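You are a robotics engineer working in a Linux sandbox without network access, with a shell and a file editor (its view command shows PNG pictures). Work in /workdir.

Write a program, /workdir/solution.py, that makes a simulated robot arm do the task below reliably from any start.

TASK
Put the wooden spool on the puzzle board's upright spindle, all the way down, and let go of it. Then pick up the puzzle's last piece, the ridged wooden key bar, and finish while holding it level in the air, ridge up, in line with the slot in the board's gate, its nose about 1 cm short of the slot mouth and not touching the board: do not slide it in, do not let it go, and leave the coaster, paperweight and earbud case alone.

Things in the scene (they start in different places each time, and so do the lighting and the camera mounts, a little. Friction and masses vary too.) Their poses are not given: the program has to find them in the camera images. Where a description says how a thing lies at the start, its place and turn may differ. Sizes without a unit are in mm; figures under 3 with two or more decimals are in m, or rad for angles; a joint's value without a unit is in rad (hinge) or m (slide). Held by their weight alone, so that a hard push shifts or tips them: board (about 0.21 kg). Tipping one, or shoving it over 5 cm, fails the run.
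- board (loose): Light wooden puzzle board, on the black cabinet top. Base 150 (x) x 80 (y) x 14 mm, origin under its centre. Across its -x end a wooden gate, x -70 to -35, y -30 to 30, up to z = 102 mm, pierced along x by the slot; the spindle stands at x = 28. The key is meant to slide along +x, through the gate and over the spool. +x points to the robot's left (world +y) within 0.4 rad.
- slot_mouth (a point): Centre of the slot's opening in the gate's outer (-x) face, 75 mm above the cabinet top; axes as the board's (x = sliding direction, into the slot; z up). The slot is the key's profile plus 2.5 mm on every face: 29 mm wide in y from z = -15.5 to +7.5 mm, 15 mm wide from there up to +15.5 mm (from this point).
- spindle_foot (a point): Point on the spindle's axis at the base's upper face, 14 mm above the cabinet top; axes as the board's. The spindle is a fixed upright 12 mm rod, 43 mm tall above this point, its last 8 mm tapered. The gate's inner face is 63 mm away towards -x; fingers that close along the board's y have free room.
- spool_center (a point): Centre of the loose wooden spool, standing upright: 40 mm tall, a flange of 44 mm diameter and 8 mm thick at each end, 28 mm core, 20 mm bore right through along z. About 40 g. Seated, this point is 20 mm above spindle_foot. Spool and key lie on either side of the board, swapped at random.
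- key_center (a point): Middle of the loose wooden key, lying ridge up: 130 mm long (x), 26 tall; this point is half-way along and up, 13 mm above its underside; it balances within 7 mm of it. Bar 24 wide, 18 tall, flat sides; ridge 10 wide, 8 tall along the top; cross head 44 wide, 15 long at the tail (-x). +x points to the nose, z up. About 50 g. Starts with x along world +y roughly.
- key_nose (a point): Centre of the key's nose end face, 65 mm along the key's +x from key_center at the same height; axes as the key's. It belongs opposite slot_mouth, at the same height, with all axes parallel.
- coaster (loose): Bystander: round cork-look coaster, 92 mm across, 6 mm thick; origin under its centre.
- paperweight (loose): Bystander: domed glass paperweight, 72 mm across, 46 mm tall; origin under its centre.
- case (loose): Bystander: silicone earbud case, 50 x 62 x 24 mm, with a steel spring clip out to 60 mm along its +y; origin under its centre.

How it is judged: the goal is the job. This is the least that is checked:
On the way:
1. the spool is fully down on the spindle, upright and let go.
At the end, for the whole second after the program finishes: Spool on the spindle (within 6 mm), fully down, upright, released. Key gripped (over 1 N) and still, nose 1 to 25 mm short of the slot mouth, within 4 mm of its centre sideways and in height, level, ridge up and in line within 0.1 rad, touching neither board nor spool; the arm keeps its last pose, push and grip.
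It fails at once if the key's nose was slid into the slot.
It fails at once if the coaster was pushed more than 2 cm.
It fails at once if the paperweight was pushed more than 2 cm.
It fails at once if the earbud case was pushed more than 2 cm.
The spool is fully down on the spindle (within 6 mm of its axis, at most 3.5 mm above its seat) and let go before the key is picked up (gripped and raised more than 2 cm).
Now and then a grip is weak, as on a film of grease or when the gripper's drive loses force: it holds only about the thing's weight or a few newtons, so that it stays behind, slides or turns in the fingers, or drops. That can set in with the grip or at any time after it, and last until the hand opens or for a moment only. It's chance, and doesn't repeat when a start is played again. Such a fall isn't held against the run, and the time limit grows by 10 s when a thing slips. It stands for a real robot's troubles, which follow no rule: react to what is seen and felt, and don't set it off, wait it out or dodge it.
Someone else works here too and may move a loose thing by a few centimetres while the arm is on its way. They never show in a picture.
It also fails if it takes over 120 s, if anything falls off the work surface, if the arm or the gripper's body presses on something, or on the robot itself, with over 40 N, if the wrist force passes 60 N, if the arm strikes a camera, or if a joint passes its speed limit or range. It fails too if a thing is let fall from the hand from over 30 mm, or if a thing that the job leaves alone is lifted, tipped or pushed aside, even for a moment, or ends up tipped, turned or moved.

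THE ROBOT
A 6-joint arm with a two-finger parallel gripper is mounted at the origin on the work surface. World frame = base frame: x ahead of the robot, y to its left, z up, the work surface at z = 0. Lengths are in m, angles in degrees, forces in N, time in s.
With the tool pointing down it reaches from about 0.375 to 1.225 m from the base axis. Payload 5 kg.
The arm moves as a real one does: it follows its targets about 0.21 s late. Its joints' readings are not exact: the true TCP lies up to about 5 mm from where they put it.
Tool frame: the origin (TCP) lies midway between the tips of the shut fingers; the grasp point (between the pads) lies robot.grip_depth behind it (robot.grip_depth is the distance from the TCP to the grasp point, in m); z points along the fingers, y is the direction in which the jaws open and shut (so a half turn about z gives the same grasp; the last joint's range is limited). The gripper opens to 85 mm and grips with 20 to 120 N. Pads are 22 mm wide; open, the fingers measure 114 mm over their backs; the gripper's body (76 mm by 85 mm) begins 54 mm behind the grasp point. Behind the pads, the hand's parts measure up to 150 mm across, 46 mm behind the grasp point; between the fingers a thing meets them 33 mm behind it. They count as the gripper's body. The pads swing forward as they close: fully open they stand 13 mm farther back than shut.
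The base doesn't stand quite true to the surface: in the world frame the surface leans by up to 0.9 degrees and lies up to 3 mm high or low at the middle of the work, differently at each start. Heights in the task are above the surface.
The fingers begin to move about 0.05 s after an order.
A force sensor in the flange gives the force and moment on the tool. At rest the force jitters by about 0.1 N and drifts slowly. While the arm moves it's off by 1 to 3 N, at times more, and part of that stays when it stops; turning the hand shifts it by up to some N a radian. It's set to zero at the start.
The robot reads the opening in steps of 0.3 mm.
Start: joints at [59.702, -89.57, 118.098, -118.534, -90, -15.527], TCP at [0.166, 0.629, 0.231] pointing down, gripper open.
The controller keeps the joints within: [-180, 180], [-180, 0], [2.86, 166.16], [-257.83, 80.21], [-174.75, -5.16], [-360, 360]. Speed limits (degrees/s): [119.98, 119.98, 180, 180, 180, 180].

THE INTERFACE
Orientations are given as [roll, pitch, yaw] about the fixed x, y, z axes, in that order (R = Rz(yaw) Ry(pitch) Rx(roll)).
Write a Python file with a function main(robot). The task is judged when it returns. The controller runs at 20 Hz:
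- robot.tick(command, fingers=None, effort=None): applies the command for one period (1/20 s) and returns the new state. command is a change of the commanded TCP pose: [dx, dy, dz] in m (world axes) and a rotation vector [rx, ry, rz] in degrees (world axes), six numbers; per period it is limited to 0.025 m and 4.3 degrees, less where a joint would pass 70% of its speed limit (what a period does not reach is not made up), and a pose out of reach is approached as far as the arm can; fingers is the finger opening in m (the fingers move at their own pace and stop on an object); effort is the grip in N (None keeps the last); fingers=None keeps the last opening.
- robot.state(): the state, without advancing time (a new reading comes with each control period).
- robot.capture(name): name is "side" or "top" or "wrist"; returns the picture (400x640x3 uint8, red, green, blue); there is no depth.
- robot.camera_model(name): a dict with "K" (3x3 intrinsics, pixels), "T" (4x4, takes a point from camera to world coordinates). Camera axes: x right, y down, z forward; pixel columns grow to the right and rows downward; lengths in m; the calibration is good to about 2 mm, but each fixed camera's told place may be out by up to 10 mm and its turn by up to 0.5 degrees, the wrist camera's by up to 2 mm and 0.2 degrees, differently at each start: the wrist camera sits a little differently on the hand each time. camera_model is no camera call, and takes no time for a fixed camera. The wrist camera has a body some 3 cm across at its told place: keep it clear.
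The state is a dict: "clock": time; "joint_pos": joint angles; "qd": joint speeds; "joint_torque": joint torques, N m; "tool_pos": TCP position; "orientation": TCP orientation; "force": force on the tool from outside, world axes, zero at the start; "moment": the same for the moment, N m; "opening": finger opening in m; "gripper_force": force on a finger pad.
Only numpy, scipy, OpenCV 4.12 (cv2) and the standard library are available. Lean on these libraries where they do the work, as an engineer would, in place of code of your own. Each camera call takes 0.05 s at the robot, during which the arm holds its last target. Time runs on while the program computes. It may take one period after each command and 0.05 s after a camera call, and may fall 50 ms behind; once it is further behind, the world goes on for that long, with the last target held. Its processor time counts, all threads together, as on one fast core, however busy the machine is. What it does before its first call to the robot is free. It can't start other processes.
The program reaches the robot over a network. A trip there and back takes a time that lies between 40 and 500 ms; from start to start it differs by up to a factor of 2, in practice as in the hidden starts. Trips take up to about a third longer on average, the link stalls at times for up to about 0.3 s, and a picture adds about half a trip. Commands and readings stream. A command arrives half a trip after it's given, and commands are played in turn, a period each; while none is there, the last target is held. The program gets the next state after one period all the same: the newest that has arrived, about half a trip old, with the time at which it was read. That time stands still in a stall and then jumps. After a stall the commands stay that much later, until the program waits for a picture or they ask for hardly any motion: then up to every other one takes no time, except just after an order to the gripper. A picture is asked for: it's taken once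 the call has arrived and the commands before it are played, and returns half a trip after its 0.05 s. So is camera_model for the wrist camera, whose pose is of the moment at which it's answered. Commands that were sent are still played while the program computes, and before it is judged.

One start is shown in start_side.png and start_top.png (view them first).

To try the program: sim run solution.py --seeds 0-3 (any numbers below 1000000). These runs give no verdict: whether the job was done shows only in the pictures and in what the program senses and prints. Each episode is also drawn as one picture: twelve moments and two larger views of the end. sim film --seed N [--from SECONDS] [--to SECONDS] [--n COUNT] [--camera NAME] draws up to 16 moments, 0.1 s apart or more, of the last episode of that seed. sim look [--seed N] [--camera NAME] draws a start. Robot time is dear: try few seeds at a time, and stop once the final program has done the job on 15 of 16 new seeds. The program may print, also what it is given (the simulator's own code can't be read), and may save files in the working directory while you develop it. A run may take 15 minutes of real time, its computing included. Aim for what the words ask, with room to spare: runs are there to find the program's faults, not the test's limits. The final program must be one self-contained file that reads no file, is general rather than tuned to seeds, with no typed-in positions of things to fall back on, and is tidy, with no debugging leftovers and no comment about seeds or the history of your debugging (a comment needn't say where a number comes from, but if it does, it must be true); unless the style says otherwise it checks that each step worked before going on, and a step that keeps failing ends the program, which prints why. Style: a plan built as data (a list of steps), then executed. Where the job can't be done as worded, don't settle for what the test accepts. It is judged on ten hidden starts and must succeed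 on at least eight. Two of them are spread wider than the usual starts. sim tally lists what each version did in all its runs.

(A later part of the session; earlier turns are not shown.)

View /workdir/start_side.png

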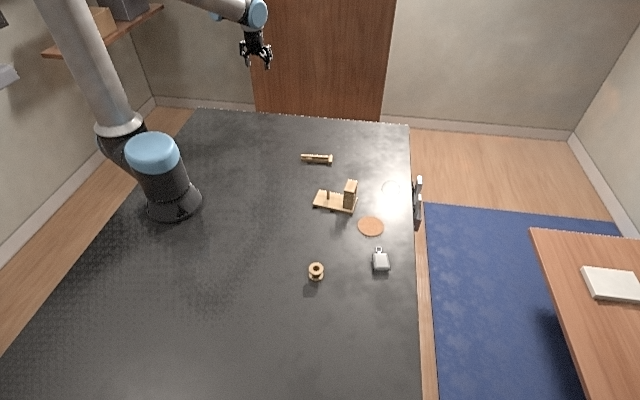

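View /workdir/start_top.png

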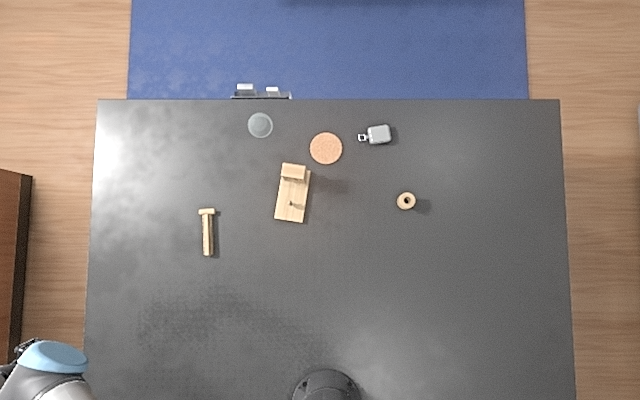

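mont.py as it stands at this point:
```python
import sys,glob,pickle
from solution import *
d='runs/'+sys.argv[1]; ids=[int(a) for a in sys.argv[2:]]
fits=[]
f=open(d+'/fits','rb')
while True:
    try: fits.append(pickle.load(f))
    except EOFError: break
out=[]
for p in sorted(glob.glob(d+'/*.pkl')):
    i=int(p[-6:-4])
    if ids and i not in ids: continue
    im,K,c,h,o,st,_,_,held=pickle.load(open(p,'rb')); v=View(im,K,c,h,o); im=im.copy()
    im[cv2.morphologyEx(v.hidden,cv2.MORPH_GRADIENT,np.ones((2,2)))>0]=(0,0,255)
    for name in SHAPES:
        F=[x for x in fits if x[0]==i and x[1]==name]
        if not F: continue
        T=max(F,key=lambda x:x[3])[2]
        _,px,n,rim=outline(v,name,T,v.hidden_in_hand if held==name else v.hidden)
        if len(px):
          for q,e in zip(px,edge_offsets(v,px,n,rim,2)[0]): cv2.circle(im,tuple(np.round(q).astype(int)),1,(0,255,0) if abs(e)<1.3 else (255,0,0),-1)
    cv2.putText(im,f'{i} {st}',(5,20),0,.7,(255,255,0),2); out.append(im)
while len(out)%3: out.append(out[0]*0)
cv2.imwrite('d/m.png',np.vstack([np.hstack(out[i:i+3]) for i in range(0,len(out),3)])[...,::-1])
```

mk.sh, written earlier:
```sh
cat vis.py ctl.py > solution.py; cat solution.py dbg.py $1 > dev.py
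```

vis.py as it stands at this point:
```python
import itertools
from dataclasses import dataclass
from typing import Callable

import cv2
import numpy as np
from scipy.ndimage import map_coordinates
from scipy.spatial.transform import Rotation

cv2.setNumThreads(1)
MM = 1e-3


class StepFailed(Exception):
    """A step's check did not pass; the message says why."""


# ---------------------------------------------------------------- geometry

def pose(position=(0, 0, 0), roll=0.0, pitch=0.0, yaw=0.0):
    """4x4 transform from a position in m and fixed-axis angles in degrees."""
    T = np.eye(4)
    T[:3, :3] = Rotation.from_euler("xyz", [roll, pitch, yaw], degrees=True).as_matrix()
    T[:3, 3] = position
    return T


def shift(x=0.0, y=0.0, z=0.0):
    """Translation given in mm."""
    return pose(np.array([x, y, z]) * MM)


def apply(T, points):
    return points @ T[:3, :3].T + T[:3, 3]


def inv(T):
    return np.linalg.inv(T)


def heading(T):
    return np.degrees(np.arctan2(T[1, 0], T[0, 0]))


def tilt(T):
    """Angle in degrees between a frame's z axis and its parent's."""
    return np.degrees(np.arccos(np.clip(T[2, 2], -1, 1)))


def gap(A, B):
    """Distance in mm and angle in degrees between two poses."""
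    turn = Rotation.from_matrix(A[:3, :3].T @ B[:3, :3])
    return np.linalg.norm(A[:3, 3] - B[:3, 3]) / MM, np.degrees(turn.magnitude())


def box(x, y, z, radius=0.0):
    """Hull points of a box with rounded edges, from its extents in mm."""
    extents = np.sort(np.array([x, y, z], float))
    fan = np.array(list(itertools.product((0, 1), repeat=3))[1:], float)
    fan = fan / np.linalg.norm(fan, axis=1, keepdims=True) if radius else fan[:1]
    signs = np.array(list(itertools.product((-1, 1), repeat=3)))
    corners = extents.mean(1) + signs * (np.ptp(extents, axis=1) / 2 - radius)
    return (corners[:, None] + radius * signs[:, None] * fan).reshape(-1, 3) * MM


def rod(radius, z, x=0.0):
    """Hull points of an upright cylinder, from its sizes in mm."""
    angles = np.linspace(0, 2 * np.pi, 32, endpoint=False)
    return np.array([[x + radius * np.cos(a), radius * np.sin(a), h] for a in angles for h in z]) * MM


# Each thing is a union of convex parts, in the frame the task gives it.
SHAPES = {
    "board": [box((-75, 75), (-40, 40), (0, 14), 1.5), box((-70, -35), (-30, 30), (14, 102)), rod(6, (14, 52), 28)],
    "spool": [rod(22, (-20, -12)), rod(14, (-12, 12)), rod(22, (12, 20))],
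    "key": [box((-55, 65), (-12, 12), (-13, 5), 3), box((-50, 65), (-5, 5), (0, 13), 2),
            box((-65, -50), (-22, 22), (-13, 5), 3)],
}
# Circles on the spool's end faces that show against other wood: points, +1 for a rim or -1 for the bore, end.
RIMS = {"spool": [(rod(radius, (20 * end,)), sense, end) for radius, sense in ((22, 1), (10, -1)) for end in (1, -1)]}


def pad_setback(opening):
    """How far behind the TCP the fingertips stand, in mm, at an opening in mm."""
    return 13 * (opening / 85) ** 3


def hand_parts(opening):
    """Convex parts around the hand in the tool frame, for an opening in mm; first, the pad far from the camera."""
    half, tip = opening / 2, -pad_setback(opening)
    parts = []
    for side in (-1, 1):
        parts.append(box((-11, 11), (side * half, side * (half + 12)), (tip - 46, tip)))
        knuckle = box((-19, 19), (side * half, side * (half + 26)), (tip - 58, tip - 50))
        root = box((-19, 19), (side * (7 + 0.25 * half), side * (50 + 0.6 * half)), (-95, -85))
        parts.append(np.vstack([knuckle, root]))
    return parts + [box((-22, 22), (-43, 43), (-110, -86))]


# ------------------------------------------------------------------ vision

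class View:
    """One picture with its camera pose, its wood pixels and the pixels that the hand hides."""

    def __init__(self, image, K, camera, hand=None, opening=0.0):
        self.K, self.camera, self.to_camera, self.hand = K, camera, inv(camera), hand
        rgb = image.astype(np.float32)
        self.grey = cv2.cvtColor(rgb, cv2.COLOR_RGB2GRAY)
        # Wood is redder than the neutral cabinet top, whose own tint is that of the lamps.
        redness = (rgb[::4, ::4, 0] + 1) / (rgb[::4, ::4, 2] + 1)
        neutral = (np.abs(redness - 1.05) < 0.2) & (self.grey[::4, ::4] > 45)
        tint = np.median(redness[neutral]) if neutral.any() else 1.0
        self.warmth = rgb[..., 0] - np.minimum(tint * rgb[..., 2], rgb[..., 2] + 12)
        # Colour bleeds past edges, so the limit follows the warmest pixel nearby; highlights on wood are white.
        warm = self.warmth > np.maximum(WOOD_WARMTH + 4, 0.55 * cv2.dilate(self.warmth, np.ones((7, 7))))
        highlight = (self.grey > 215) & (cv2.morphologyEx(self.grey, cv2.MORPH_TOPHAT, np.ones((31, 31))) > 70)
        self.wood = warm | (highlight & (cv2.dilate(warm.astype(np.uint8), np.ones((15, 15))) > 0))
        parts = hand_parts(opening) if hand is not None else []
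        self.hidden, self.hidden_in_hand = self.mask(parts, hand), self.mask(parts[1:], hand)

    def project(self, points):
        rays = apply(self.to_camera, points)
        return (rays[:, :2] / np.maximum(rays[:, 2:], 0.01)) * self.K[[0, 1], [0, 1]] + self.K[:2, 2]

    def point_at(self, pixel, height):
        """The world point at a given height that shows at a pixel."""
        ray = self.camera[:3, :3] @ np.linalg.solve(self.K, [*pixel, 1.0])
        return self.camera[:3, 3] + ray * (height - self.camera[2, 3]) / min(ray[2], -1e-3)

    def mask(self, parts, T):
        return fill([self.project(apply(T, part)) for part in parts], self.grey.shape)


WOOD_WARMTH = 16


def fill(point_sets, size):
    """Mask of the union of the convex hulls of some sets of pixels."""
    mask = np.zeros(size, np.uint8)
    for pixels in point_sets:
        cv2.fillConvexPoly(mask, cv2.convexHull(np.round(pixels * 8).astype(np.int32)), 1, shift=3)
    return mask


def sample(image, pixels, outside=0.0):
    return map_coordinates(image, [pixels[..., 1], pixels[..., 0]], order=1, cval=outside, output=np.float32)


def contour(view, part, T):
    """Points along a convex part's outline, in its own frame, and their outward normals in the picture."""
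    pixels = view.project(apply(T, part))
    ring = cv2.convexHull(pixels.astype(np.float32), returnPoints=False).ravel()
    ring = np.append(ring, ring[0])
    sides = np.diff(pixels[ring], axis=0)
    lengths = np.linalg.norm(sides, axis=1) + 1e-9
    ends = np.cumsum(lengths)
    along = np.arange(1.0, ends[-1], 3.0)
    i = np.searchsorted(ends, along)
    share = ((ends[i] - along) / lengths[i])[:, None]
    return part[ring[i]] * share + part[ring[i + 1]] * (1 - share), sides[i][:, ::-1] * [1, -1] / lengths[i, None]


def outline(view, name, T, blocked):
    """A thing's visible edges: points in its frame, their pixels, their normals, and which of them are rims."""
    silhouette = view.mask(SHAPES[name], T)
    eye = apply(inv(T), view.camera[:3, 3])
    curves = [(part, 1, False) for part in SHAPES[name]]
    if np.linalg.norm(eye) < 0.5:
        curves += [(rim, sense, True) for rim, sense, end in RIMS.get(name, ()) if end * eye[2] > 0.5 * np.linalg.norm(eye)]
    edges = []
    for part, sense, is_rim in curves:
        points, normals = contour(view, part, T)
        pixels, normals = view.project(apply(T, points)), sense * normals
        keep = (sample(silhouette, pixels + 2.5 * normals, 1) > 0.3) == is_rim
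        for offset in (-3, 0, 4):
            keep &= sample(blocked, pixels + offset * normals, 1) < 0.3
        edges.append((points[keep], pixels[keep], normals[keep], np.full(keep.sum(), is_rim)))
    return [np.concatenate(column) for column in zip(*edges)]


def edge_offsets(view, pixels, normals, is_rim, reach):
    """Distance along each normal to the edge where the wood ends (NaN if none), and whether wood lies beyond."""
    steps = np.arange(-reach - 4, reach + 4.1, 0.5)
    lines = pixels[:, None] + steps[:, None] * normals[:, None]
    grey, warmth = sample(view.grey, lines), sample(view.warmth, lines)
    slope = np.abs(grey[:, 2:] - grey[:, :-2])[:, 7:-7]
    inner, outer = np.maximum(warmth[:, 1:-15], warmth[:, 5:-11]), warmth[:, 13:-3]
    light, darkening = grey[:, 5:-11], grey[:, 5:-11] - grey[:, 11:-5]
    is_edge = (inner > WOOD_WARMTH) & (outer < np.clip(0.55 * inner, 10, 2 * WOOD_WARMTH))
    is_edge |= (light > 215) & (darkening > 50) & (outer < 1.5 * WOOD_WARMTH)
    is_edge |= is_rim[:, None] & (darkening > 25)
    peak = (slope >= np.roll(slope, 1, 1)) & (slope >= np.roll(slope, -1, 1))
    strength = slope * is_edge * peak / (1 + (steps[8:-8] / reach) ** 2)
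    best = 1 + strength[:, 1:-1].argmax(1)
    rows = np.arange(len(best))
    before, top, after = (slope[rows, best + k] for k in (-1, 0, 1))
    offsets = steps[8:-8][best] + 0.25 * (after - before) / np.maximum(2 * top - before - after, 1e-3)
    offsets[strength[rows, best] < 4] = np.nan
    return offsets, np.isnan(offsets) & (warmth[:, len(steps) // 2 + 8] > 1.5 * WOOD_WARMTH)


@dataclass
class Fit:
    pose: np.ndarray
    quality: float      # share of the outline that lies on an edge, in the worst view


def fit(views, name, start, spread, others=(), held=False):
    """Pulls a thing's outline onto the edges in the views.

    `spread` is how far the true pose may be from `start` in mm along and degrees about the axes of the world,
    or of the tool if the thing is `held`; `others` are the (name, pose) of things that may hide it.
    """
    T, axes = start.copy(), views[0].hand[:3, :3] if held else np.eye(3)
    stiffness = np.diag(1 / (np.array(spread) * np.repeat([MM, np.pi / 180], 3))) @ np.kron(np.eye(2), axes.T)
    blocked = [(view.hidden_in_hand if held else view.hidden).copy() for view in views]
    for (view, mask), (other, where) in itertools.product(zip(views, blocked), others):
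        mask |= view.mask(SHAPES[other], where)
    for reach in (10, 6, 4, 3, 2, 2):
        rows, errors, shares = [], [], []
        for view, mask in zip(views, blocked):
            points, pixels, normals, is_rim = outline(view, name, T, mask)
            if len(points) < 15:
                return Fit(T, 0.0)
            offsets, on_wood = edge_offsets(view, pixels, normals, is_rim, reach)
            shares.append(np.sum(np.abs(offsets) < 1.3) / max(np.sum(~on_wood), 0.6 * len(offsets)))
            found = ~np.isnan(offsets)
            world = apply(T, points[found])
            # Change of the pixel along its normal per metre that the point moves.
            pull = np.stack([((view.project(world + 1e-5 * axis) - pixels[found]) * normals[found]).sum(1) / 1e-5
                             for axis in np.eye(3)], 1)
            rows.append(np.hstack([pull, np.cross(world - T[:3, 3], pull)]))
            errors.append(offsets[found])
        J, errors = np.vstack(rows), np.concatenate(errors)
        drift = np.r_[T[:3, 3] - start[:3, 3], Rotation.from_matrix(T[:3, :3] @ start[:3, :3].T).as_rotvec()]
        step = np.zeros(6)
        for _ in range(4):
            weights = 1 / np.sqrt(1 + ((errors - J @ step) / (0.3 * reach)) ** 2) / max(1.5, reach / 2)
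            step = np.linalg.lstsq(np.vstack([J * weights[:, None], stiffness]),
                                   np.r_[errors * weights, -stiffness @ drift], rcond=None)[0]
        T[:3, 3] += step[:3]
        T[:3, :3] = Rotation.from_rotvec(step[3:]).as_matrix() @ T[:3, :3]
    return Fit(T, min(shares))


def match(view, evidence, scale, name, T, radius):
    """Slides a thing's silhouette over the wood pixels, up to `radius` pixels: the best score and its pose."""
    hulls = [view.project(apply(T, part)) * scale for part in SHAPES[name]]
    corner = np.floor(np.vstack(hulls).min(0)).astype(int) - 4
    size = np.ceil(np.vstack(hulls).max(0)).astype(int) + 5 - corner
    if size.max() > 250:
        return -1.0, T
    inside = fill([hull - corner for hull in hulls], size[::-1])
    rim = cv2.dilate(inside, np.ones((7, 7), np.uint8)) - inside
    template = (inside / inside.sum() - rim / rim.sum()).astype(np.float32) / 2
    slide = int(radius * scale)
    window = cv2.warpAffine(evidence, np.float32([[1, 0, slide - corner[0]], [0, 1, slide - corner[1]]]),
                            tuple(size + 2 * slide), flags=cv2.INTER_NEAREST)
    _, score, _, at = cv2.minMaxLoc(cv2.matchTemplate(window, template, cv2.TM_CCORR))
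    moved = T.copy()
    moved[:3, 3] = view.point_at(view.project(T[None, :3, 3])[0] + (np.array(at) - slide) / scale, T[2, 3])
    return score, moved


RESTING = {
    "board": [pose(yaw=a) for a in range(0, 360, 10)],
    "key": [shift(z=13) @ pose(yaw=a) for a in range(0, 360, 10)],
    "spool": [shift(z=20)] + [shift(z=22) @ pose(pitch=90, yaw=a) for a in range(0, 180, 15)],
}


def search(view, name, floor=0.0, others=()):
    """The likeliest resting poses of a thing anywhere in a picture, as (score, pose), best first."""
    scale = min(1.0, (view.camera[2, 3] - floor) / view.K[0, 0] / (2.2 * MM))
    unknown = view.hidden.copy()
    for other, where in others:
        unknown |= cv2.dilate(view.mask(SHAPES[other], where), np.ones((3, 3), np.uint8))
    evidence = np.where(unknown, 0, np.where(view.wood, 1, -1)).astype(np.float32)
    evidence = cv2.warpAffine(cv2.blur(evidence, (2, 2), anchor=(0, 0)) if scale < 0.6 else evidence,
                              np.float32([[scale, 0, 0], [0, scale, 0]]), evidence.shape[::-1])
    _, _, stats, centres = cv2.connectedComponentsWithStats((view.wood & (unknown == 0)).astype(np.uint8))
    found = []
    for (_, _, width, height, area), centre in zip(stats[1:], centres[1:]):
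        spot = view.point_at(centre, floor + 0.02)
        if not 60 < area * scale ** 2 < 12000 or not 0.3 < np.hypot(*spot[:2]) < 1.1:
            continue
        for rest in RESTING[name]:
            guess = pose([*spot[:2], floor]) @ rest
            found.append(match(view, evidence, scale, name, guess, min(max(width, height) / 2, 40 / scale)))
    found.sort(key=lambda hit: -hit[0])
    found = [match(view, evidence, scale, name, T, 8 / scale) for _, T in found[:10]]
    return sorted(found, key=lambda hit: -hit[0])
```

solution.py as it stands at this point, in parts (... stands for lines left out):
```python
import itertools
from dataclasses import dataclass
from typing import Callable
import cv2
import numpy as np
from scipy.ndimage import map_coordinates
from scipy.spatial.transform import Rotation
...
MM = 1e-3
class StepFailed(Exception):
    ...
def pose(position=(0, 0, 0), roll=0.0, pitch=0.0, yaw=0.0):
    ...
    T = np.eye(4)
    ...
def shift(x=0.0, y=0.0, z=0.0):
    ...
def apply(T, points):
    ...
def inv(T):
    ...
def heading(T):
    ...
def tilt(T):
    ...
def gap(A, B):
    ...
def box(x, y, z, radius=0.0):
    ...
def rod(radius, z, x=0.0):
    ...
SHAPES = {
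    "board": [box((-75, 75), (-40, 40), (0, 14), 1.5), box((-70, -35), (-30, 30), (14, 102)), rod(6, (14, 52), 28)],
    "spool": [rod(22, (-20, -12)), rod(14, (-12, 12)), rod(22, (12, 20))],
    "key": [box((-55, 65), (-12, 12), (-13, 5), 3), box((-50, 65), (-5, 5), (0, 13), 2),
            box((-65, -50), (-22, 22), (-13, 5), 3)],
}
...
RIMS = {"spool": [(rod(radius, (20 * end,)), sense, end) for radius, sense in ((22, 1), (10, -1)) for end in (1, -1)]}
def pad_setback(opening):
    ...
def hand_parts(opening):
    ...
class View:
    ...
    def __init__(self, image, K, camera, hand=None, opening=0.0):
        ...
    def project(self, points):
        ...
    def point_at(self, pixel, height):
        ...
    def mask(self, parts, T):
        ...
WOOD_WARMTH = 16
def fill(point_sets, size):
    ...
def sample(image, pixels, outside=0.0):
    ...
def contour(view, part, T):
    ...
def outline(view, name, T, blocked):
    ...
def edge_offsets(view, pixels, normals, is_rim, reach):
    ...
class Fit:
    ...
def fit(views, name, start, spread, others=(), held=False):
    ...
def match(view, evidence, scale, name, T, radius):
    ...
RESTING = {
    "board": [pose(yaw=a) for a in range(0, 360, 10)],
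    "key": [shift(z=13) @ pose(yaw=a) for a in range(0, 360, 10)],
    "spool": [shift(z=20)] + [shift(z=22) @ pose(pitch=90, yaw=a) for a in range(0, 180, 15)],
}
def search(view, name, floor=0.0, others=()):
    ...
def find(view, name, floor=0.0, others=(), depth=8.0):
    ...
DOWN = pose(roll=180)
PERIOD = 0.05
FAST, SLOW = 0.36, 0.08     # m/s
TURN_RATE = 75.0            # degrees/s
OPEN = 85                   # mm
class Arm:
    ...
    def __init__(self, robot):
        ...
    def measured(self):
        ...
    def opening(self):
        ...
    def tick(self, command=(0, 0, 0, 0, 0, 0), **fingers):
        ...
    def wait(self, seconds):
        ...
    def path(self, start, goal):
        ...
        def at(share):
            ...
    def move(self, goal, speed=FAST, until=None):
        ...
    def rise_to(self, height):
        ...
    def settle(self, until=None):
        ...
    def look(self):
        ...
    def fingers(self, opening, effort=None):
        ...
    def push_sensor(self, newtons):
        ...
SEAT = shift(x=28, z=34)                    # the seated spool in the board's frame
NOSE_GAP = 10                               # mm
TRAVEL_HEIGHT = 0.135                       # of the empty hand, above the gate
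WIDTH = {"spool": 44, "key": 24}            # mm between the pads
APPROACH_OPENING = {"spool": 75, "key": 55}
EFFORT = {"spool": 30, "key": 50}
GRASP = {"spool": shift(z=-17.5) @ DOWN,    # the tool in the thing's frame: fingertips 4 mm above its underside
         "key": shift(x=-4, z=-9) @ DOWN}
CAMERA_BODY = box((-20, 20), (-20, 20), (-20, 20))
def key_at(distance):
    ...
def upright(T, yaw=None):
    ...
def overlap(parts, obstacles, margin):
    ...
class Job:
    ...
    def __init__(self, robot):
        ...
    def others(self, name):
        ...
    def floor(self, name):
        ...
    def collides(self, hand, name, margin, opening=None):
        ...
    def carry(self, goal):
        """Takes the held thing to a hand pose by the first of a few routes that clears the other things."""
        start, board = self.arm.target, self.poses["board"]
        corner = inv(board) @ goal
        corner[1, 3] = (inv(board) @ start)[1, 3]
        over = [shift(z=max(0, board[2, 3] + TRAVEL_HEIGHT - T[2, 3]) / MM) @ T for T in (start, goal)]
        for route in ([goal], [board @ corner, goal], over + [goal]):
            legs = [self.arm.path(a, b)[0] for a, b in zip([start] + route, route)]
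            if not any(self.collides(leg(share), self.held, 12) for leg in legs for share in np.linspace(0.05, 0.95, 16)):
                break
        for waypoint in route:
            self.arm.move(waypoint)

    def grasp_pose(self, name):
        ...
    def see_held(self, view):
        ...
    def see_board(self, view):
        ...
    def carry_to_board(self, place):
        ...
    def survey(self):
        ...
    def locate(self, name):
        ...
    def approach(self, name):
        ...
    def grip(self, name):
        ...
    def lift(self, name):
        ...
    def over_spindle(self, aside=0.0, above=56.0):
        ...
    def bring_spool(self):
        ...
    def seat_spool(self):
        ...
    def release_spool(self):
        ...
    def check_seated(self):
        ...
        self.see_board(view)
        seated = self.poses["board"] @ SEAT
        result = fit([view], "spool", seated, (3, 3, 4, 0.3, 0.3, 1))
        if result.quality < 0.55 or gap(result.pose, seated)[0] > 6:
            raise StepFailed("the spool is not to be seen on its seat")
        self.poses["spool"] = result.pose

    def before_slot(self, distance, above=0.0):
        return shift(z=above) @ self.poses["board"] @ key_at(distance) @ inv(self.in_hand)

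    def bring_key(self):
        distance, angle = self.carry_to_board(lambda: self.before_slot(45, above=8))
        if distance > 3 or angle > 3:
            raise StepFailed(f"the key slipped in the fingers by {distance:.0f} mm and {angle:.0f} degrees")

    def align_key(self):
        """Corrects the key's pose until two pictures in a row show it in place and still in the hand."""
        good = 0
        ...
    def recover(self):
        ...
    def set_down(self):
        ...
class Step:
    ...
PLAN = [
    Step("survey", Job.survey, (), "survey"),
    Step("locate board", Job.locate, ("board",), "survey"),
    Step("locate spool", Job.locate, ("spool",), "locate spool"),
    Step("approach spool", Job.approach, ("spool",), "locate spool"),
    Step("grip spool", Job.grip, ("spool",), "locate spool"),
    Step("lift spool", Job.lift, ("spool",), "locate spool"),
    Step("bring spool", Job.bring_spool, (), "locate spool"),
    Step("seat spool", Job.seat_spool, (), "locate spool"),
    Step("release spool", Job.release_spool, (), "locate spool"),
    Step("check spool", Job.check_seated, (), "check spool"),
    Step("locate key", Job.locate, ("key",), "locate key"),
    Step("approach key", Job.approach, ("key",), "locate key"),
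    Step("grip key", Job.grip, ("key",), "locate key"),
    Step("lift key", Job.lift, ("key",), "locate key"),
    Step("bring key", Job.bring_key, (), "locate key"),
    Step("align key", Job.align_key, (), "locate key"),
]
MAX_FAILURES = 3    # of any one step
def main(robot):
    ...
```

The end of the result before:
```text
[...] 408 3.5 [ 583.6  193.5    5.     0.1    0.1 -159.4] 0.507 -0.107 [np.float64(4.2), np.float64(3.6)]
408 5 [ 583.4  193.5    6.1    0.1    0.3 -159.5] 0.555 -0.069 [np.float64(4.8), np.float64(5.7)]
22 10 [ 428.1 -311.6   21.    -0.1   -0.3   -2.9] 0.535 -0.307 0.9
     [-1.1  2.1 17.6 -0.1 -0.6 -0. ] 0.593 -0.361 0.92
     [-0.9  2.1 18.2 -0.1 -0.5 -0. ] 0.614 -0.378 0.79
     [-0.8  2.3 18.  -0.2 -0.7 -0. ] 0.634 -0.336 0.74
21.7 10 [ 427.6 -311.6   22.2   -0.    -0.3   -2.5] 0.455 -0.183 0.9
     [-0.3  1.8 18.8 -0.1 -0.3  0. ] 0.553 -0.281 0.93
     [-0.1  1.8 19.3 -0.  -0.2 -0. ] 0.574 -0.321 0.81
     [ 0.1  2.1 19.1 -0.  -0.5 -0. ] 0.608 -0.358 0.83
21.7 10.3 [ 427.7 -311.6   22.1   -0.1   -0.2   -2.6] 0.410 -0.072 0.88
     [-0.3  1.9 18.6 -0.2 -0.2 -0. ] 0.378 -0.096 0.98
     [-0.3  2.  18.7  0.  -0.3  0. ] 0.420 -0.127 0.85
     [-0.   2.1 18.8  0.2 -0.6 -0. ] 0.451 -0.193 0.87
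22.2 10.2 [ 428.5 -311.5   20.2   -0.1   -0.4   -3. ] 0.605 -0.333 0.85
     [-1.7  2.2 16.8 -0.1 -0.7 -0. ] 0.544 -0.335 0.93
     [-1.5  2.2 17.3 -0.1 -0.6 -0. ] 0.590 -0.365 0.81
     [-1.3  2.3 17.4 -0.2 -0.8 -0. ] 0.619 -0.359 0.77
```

```bash
cd /workdir; sed -i 's/(0, 14), 1.5)/(0, 14), 3)/; s/\[rod(22, (-20, -12)), rod(14, (-12, 12)), rod(22, (12, 20))\]/[rod(21.7, (-20, -12)), rod(14, (-12, 12)), rod(21.7, (12, 20))]/; s/((22, 1), (10, -1))/((21.7, 1), (10.3, -1))/' vis.py; sh mk.sh; sim run dev.py --seeds 2
```

```text
seed 2: ran (43.37 s, 0.46 s of it while the program computed)
  peaks (forces smoothed over 0.04 s; joint_speed as a share of its limit): {'wrist_N': 6.97, 'joint_speed': 0.43}; upsets: ['spool was moved 19 mm at 5.7 s']
  printed:
    DIR runs/837
      0.0 survey:  b1:0.98 b1:1.00 b1:0.98 b1:0.98 k1:0.89 k1:0.74 k1:0.80 k1:0.89 s1:0.79 s1:0.83
      4.5 locate board: [618.   13.2   3.2  -0.5   0.4 161.5] b2:0.99 b2:0.93 b2:0.99 b2:0.99
      6.7 locate spool: [ 551.9 -202.7   17.1    0.2   -0.1    1. ] s3:0.96 s3:0.46 s3:0.46 s3:0.47
      8.3 approach spool: [ 552.1 -202.5   17.2    0.3   -0.3    1.4] s4:0.96
     10.9 grip spool: hand [ 0.  -0.  17.5  0.   0.   0. ] o=43.3 g=30 
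     12.7 lift spool: hand [-1.   0.2 16.8 -0.5  0.9  0. ] o=43.3 g=30 s5:0.90
     14.5 bring spool: hand [-1.1  0.2 16.7 -0.6  0.9  0.2] o=43.3 g=31 rel [27.1 80.4 89.9 -0.   0.6  0.3] B[617.4  13.7   3.2  -0.5   0.4 161.4] s6:0.95 b6:0.96
     21.7 seat spool: hand [-1.1  0.2 16.7 -0.6  0.9  0.2] o=43.3 g=31 rel [28.  -0.  32.3 -0.1  0.6  0.2] B[617.9  14.    3.5  -0.5   0.4 161.4] F[-0.5  1.1  0.2] b7:0.99
     23.1 release spool: [591.1  22.7  37.3  -0.5   0.4 161.4] 
     25.0 check spool: [590.1  23.6  34.8  -0.5   0.4 161.5] rel [29.7  1.1 31.8 -0.  -0.   0. ] B[618.9  15.4   3.2  -0.5   0.4 161.5] b8:1.00 s8:0.79
     27.1 locate key: [501.8 337.1  19.4  -0.   -0.1 161.8] k9:1.00 k9:0.71 k9:0.71 k9:1.00
     28.8 approach key: [501.9 337.2  19.   -0.3  -0.2 161.8] k10:0.99
     31.5 grip key: hand [4. 0. 9. 0. 0. 0.] o=22.6 g=49 
     33.3 lift key: hand [ 4.  -0.4  8.3  0.1 -0.6  0. ] o=22.6 g=49 k11:0.95
     36.7 bring key: hand [ 4.  -0.3  7.9  0.1 -0.1 -0. ] o=22.6 g=49 rel [-179.9   -2.7   82.9    0.1    0.5   -0.3] B[617.9  12.4   3.2  -0.5   0.3 161.7] k12:0.86 b12:0.99
     41.8 align key: hand [ 4.  -0.3  8.1  0.  -0.3  0. ] o=22.6 g=49 rel [-144.9   -0.2   75.6    0.     0.1    0.1] B[617.6  13.3   3.9  -0.    0.1 161.4] k13:0.91 b13:0.99 k14:0.89 b14:0.98 k15:0.90 b15:0.99 k16:0.92 b16:0.99
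    Done after 41.8 s: spool seated, key held before the slot.
seed 2 drawn, picture: /workdir/pics/film_6_2.png
1 run
```

```bash
cd /workdir; python3 mont.py 837 5 7 8 9 10 11 12 13 16
```

View /workdir/d/m.png

View /workdir/pics/film_6_2.png

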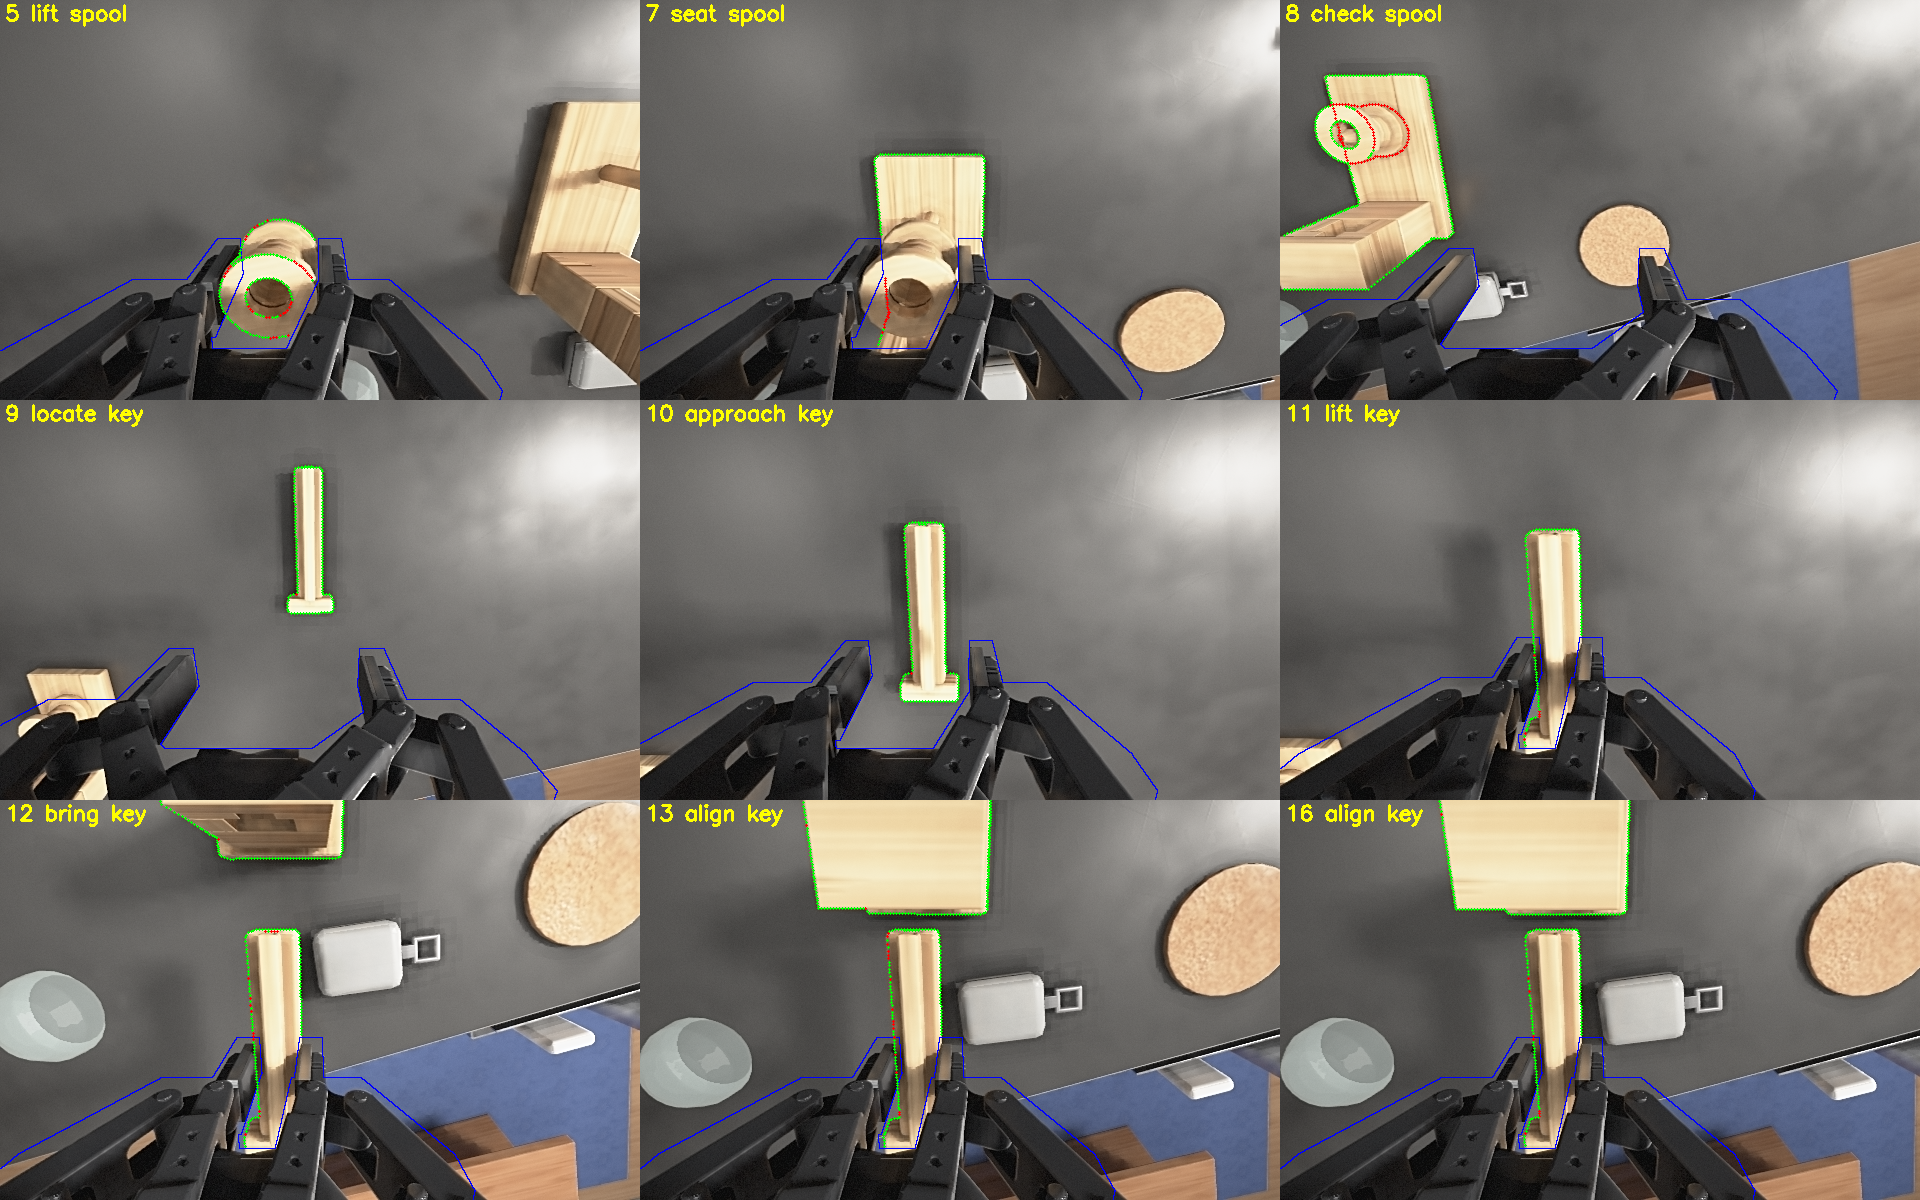

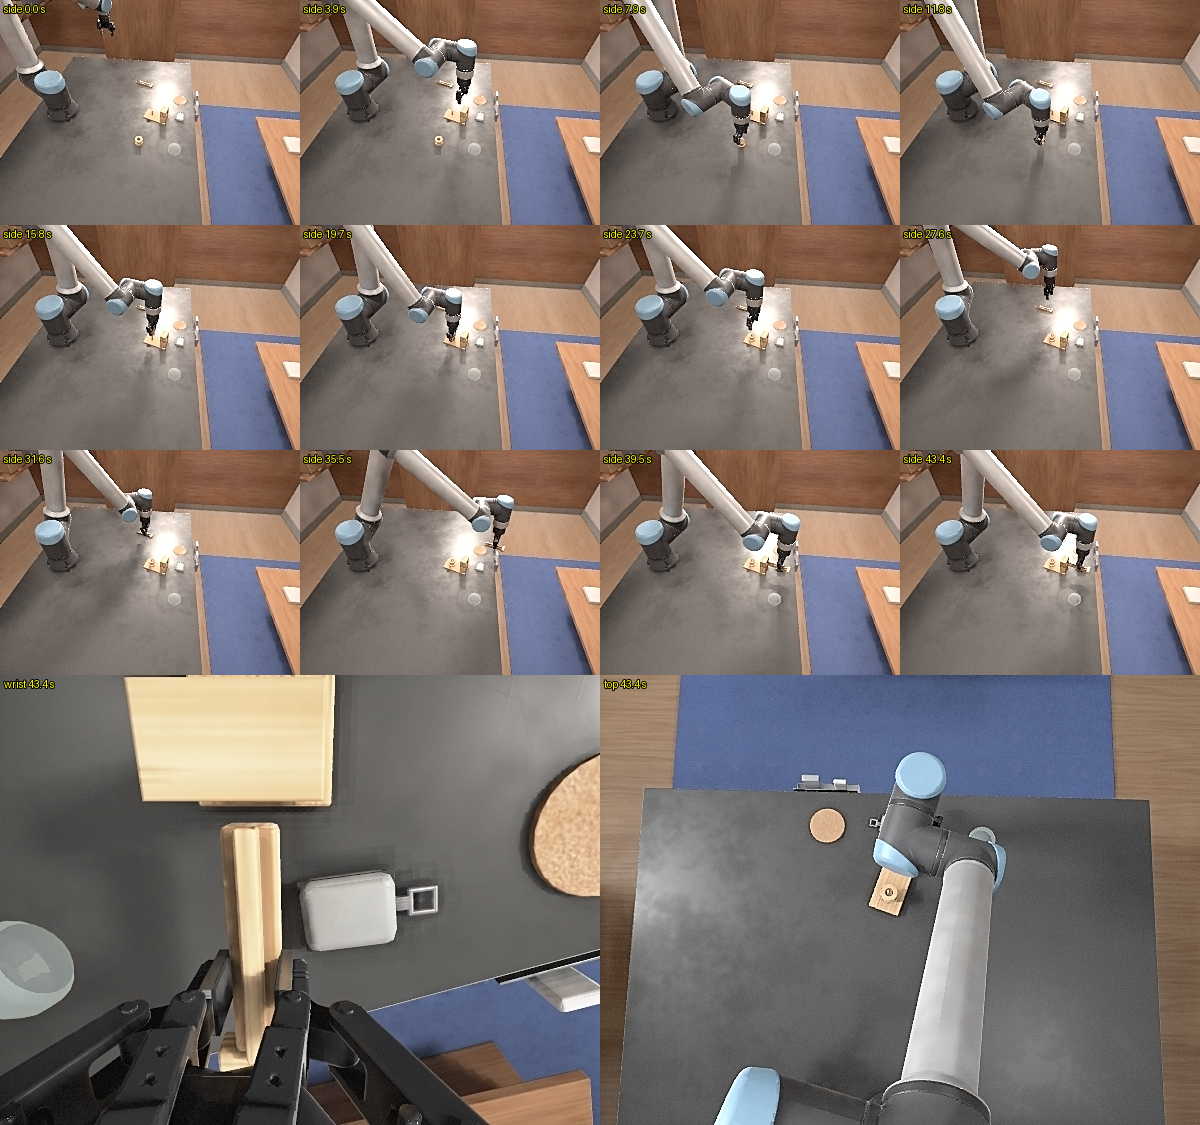

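```bash
cd /workdir; python3 - <<'E'
s=open('ctl.py').read()
def rep(a,b):
    global s
    assert a in s,a
    s=s.replace(a,b)
rep("""        corner = inv(board) @ goal
        corner[1, 3] = (inv(board) @ start)[1, 3]
""","""        ends = [inv(board) @ T for T in (start, goal)]
        side = np.sign(ends[0][1, 3] + ends[1][1, 3])
        corners = [board @ shift(y=side * aside - T[1, 3] / MM) @ T for aside in (60, 110) for T in ends]
""")
rep("for route in ([goal], [board @ corner, goal], over + [goal]):","for route in [[goal]] + [[corner, goal] for corner in corners] + [over + [goal]]:")
rep("self.collides(leg(share), self.held, 12)","self.collides(leg(share), self.held, 8)")
rep("""    def before_slot(self, distance, above=0.0):
        return shift(z=above) @ self.poses["board"] @ key_at(distance) @ inv(self.in_hand)

    def bring_key(self):
        distance, angle = self.carry_to_board(lambda: self.before_slot(45, above=8))
""","""    def before_slot(self, distance, aside=0.0, above=0.0):
        return self.poses["board"] @ shift(y=aside, z=above) @ key_at(distance) @ inv(self.in_hand)

    def bring_key(self):
        \"\"\"Stops beside the gate, far enough to clear a board that someone has moved.\"\"\"
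        side = np.sign((inv(self.poses["board"]) @ self.arm.target)[1, 3])
        distance, angle = self.carry_to_board(lambda: self.before_slot(-50, aside=115 * side, above=6))
""")
rep("""        good = 0
""","""        self.carry(self.before_slot(NOSE_GAP + 8, above=2))
        good = 0
""")
open('ctl.py','w').write(s)
E
cat > cal.py <<'E'
def _touch(job,goal_fn,label,lo=-5):
    arm=job.arm; arm.move(goal_fn(4),SLOW); arm.wait(1.2); f0=arm.state['force'][2]; z0=goal_fn(0)[2,3]; log=[]
    def u():
        log.append(((arm.state['tool_pos'][2]-z0)*1e3,arm.state['force'][2]-f0)); return log[-1][1]>2.5
    arm.move(goal_fn(lo),0.002,u)
    print('TOUCH',label,' '.join(f'{z:.1f}:{f:.1f}' for z,f in log[-14::2]))
def _seat(job):
    arm=job.arm; arm.move(job.over_spindle(),.2); v=arm.look(); job.poses['spool']=v.hand@job.in_hand; job.see_board(v)
    arm.move(job.over_spindle(above=36),.03); _touch(job,lambda a:job.over_spindle(above=a),'spool seat')
def _cal(job):
    arm=job.arm; B=job.poses['board']
    arm.move(job.before_slot(10,above=55),SLOW)
    for d,l in ((-10,'nose'),(-80,'centre')):
        arm.move(job.before_slot(d,above=55),SLOW)
        _touch(job,lambda a:job.before_slot(d,above=40+a),'key on gate '+l)
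        arm.move(job.before_slot(d,above=55),SLOW)
PLAN[7].action=_seat
PLAN.append(Step('cal',_cal,(),'cal'))
E
sh mk.sh cal.py; sim run dev.py --seeds 3-5
```

```text
seed 3: ran (58.73 s, 0.43 s of it while the program computed)
  peaks (forces smoothed over 0.04 s; joint_speed as a share of its limit): {'wrist_N': 24.6, 'joint_speed': 0.58}; upsets: ['spool was moved 25 mm at 5.6 s']
  printed:
    DIR runs/290
      0.0 survey:  b1:1.00 b1:0.97 b1:1.00 b1:0.97 k1:0.92 k1:0.80 k1:0.75 k1:0.92 s1:0.88 s1:0.75
      4.4 locate board: [ 444.7  101.1   -0.1   -0.     0.7 -176. ] b2:0.98 b2:0.98 b2:0.93 b2:0.89
      7.1 locate spool: [ 474.5 -252.4   16.2   -0.    -0.2    1.4] s3:0.94 s3:0.43 s3:0.36 s3:0.39
      9.0 approach spool: [ 474.6 -252.1   16.8   -0.1   -0.5    1.9] s4:0.93
     11.7 grip spool: hand [ 0.  -0.  17.5  0.   0.   0. ] o=43.0 g=30 
     13.7 lift spool: hand [-0.9  0.4 16.9 -0.1  1.7  0. ] o=43.0 g=30 s5:0.96
     15.9 bring spool: hand [-0.9  0.4 16.9  0.1  1.7  0.1] o=43.0 g=30 rel [29.4 81.6 90.4  0.1  0.9 -0.1] B[ 445.8  102.7   -0.7    0.1    0.8 -175.8] s6:0.97 b6:0.97
    TOUCH spool seat -1.4:-0.1 -1.5:0.0 -1.6:-0.0 -1.8:0.1 -2.1:0.0 -2.3:0.0 -2.5:0.0
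     26.4 release spool: [ 417.9  100.    33.7    0.     0.7 -176.6] 
     28.4 check spool: [ 419.2  100.    31.8    0.1    1.  -176.3] rel [26.   1.9 31.6 -0.1  0.   0. ] B[ 445.5  103.5    0.6    0.1    1.  -176.3] b8:1.00 s8:0.96
     30.4 locate key: [ 516.8  380.8   16.8   -0.     0.  -178.3] k9:0.98 k9:0.75 k9:0.75 k9:0.98
     32.3 approach key: [ 516.9  381.1   15.3   -0.4    0.5 -178.3] k10:0.98
     35.1 grip key: hand [4. 0. 9. 0. 0. 0.] o=22.6 g=49 
     37.2 lift key: hand [ 4.6 -0.1  9.   0.   0.8  0.1] o=22.6 g=49 k11:0.92
     39.1 bring key: hand [ 4.6  0.   8.9  0.1  0.9 -0. ] o=22.6 g=49 rel [ -86.6 -115.    80.1   -0.    -0.2   -0.4] B[ 444.9  102.8    1.1    0.2    1.2 -176. ] k12:0.90 b12:0.99
     44.2 align key: hand [ 4.6 -0.1  9.   0.1  1.   0.1] o=22.6 g=49 rel [-144.9   -0.3   75.3    0.     0.1    0.1] B[ 444.6  101.4    0.4    0.3    1.  -176. ] k13:0.97 b13:1.00 k14:0.94 b14:1.00 k15:0.94 b15:1.00
    TOUCH key on gate nose 0.6:0.4 0.4:0.3 0.2:0.2 -0.0:0.8 -0.1:1.2 -0.2:1.4 -0.3:2.2
    TOUCH key on gate centre 1.2:0.3 1.1:0.4 0.9:0.3 0.7:0.4 0.5:0.4 0.3:0.2 0.1:2.4
    Done after 57.0 s: spool seated, key held before the slot.
seed 4: ran (60.85 s, 0.43 s of it while the program computed)
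  peaks (forces smoothed over 0.04 s; joint_speed as a share of its limit): {'wrist_N': 19.21, 'joint_speed': 0.47}
  printed:
    DIR runs/882
      0.0 survey:  b1:0.92 b1:0.91 b1:0.88 b1:0.95 k1:0.92 k1:0.86 k1:0.79 k1:0.79 s1:0.88 s1:0.76
      4.7 locate board: [529.7  95.9   4.8   0.4   0.  161.1] b2:0.99 b2:0.90 b2:0.99 b2:0.90
      7.5 locate spool: [ 569.7 -344.6   22.5    0.     0.1    3.1] s3:0.96 s3:0.54 s3:0.56 s3:0.54
      9.3 approach spool: [ 570.  -344.2   22.3   -0.     0.1    3.6] s4:0.94
     12.1 grip spool: hand [ 0.  -0.  17.5  0.   0.   0. ] o=42.3 g=30 
     14.0 lift spool: hand [-0.6  0.3 17.7 -0.1  0.4  0. ] o=42.3 g=30 s5:0.96
     16.6 bring spool: hand [-0.7  0.3 17.7 -0.2  0.6 -0. ] o=42.3 g=30 rel [27.  80.7 90.1 -0.6  0.6  0.1] B[529.2  96.7   4.7   0.4   0.  161. ] s6:0.96 b6:0.85
    TOUCH spool seat -1.8:-0.3 -2.0:-0.1 -2.3:-0.5 -2.5:-0.4 -2.7:-0.1 -2.9:-0.3 -3.1:2.4
     27.3 release spool: [503.5 106.2  38.9   0.4  -0.  161.2] 
     29.3 check spool: [504.1 105.9  36.4   0.5   0.  161.1] rel [28.2  1.3 31.2 -0.1 -0.  -0. ] B[531.2  97.7   5.2   0.5   0.  161.1] b8:1.00 s8:0.86
     31.2 locate key: [ 521.9  340.3   17.5    0.    -0.1 -178.7] k9:1.00 k9:0.76 k9:0.77 k9:1.00
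     33.0 approach key: [ 522.2  340.6   16.3   -0.3    0.1 -178.8] k10:0.99
     36.0 grip key: hand [4. 0. 9. 0. 0. 0.] o=22.6 g=49 
     38.0 lift key: hand [ 4.1 -0.   9.3 -0.  -0.5  0.2] o=22.6 g=49 k11:0.88
     40.1 bring key: hand [ 4.1 -0.1  8.7  0.1 -0.4  0.3] o=22.6 g=49 rel [ -85.8 -115.7   79.9    0.1   -0.    -0. ] B[530.6  97.    5.6   0.5   0.1 161.2] k12:0.91 b12:1.00
     45.1 align key: hand [4.1 0.1 8.4 0.3 0.3 0.1] o=22.6 g=49 rel [-144.9   -0.1   74.9    0.     0.1    0.1] B[529.4  95.4   4.8   0.8  -0.2 161.1] k13:0.94 b13:0.99 k14:0.88 b14:0.99 k15:0.93 b15:0.99
    TOUCH key on gate nose -1.1:-0.1 -1.2:-0.2 -1.4:-0.2 -1.7:0.2 -1.9:0.9 -2.0:1.7 -2.0:2.3
    TOUCH key on gate centre 0.3:0.0 0.0:0.1 -0.1:0.2 -0.3:-0.1 -0.4:0.0 -0.7:-0.2 -0.8:1.5
    Done after 59.1 s: spool seated, key held before the slot.
seed 5: ran (76.07 s, 0.82 s of it while the program computed)
  peaks (forces smoothed over 0.04 s; joint_speed as a share of its limit): {'wrist_N': 16.65, 'joint_speed': 0.49}
  printed:
    DIR runs/528
      0.0 survey:  b1:0.98 b1:0.82 b1:0.97 b1:0.98 k1:0.98 k1:0.82 k1:0.98 k1:0.85 s1:0.89 s1:0.78
      4.3 locate board: [541.1 153.7   3.5  -0.5   0.3 170.3] b2:0.98 b2:0.93 b2:0.98 b2:0.98
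      6.3 locate spool: [468.8 283.7  21.6   0.1   0.1  -0.3] s3:0.94 s3:0.44 s3:0.54 s3:0.38
      8.0 approach spool: [468.9 283.8  22.5   0.4   0.1  -0.2] s4:0.96
     10.6 grip spool: hand [ 0.  -0.  17.5  0.   0.   0. ] o=43.0 g=30 
     12.4 lift spool: hand [-0.7  0.  16.7 -0.3  0.2  0. ] o=43.0 g=30 s5:0.89
     14.0 bring spool: hand [-0.8  0.  16.6 -0.3  0.1  0. ] o=43.0 g=30 rel [ 30.6 -78.6  89.6   0.1  -0.1   0.2] B[543.6 154.6   3.8  -0.5   0.2 170.1] s6:0.91 b6:0.97
    TOUCH spool seat -2.2:0.2 -2.4:0.2 -2.6:0.3 -2.8:0.2 -2.9:0.1 -3.1:-0.0 -3.3:-0.0
     24.7 release spool: [515.1 158.5  37.8  -0.5   0.2 170.2] 
     26.8 check spool: [514.2 158.9  34.2  -0.5   0.2 170.3] rel [26.4 -2.1 30.9  0.1 -0.  -0. ] B[540.  152.7   3.4  -0.6   0.2 170.3] b8:0.87 s8:0.96
     29.1 locate key: [ 538.7 -306.2   11.3   -0.    -0.1  151.5] k9:1.00 k9:0.75 k9:0.75 k9:1.00
     30.9 approach key: [ 539.7 -306.     8.3   -0.6    0.1  151.6] k10:0.97
     33.6 grip key: hand [4. 0. 9. 0. 0. 0.] o=22.6 g=50 
     35.5 lift key: hand [ 4.9 -0.3  9.1 -0.1  0.8 -0.1] o=22.6 g=49 k11:0.82
     37.9 bring key: hand [ 2.7 -0.   6.9 -0.3 -0.7 -0.2] o=22.6 g=49 rel [-87.  116.2  79.8  -0.   -1.5  -0. ] B[540.4 153.8   2.7  -0.7   0.2 170.3] k12:0.74 k12:0.58 k12:0.55 k12:0.66 k12:0.74 k12:0.71 k12:0.46 k12:0.41 k12:0.70 k12:0.69
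    37.9 s, bring key: the key slipped in the fingers by 3 mm and 2 degrees
     45.6 locate key: [ 537.4 -305.    11.1   -0.    -0.1  151.7] k13:1.00 k13:0.76 k13:0.77 k13:1.00
     47.4 approach key: [ 537.8 -305.     9.4   -0.5   -0.2  151.6] k14:0.96
     50.2 grip key: hand [4. 0. 9. 0. 0. 0.] o=22.6 g=50 
     52.1 lift key: hand [ 2.2 -0.1  5.5 -0.2  0.5 -0.1] o=22.6 g=49 k15:0.71 k15:0.61 k15:0.68 k15:0.62 k15:0.71 k15:0.72 k15:0.57 k15:0.45 k15:0.73 k15:0.68
     54.7 bring key: hand [ 2.1 -0.1  7.  -0.2 -0.6 -0.2] o=22.6 g=49 rel [-85.2 114.7  82.4   0.   -1.2  -0.1] B[540.5 153.6   2.7  -0.8   0.3 170.3] k16:0.71 k16:0.54 k16:0.58 k16:0.67 k16:0.71 k16:0.62 k16:0.47 k16:0.38 k16:0.66 k16:0.65
     61.8 align key: hand [ 4.2 -0.5  8.9 -0.2 -0.4  0.1] o=22.6 g=49 rel [-144.9   -0.2   75.9   -0.    -1.2   -0.1] B[540.9 154.1   2.9  -0.7   0.  170.3] k17:0.78 b17:1.00 k18:0.77 b18:1.00 k19:0.75 k19:0.60 k19:0.73 k19:0.80 b19:1.00 k20:0.80
    TOUCH key on gate nose 0.7:-0.0 0.4:0.0 0.3:-0.3 0.2:-0.4 0.0:-0.0 -0.3:1.6 -0.4:2.3
    TOUCH key on gate centre 1.2:0.1 0.9:-0.0 0.7:0.0 0.5:0.1 0.3:-0.1 0.1:0.1 -0.1:1.4
    Done after 74.4 s: spool seated, key held before the slot.
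seed 3 drawn, picture: /workdir/pics/film_9_3.png
seed 4 drawn, picture: /workdir/pics/film_9_4.png
seed 5 drawn, picture: /workdir/pics/film_9_5.png
3 run
```

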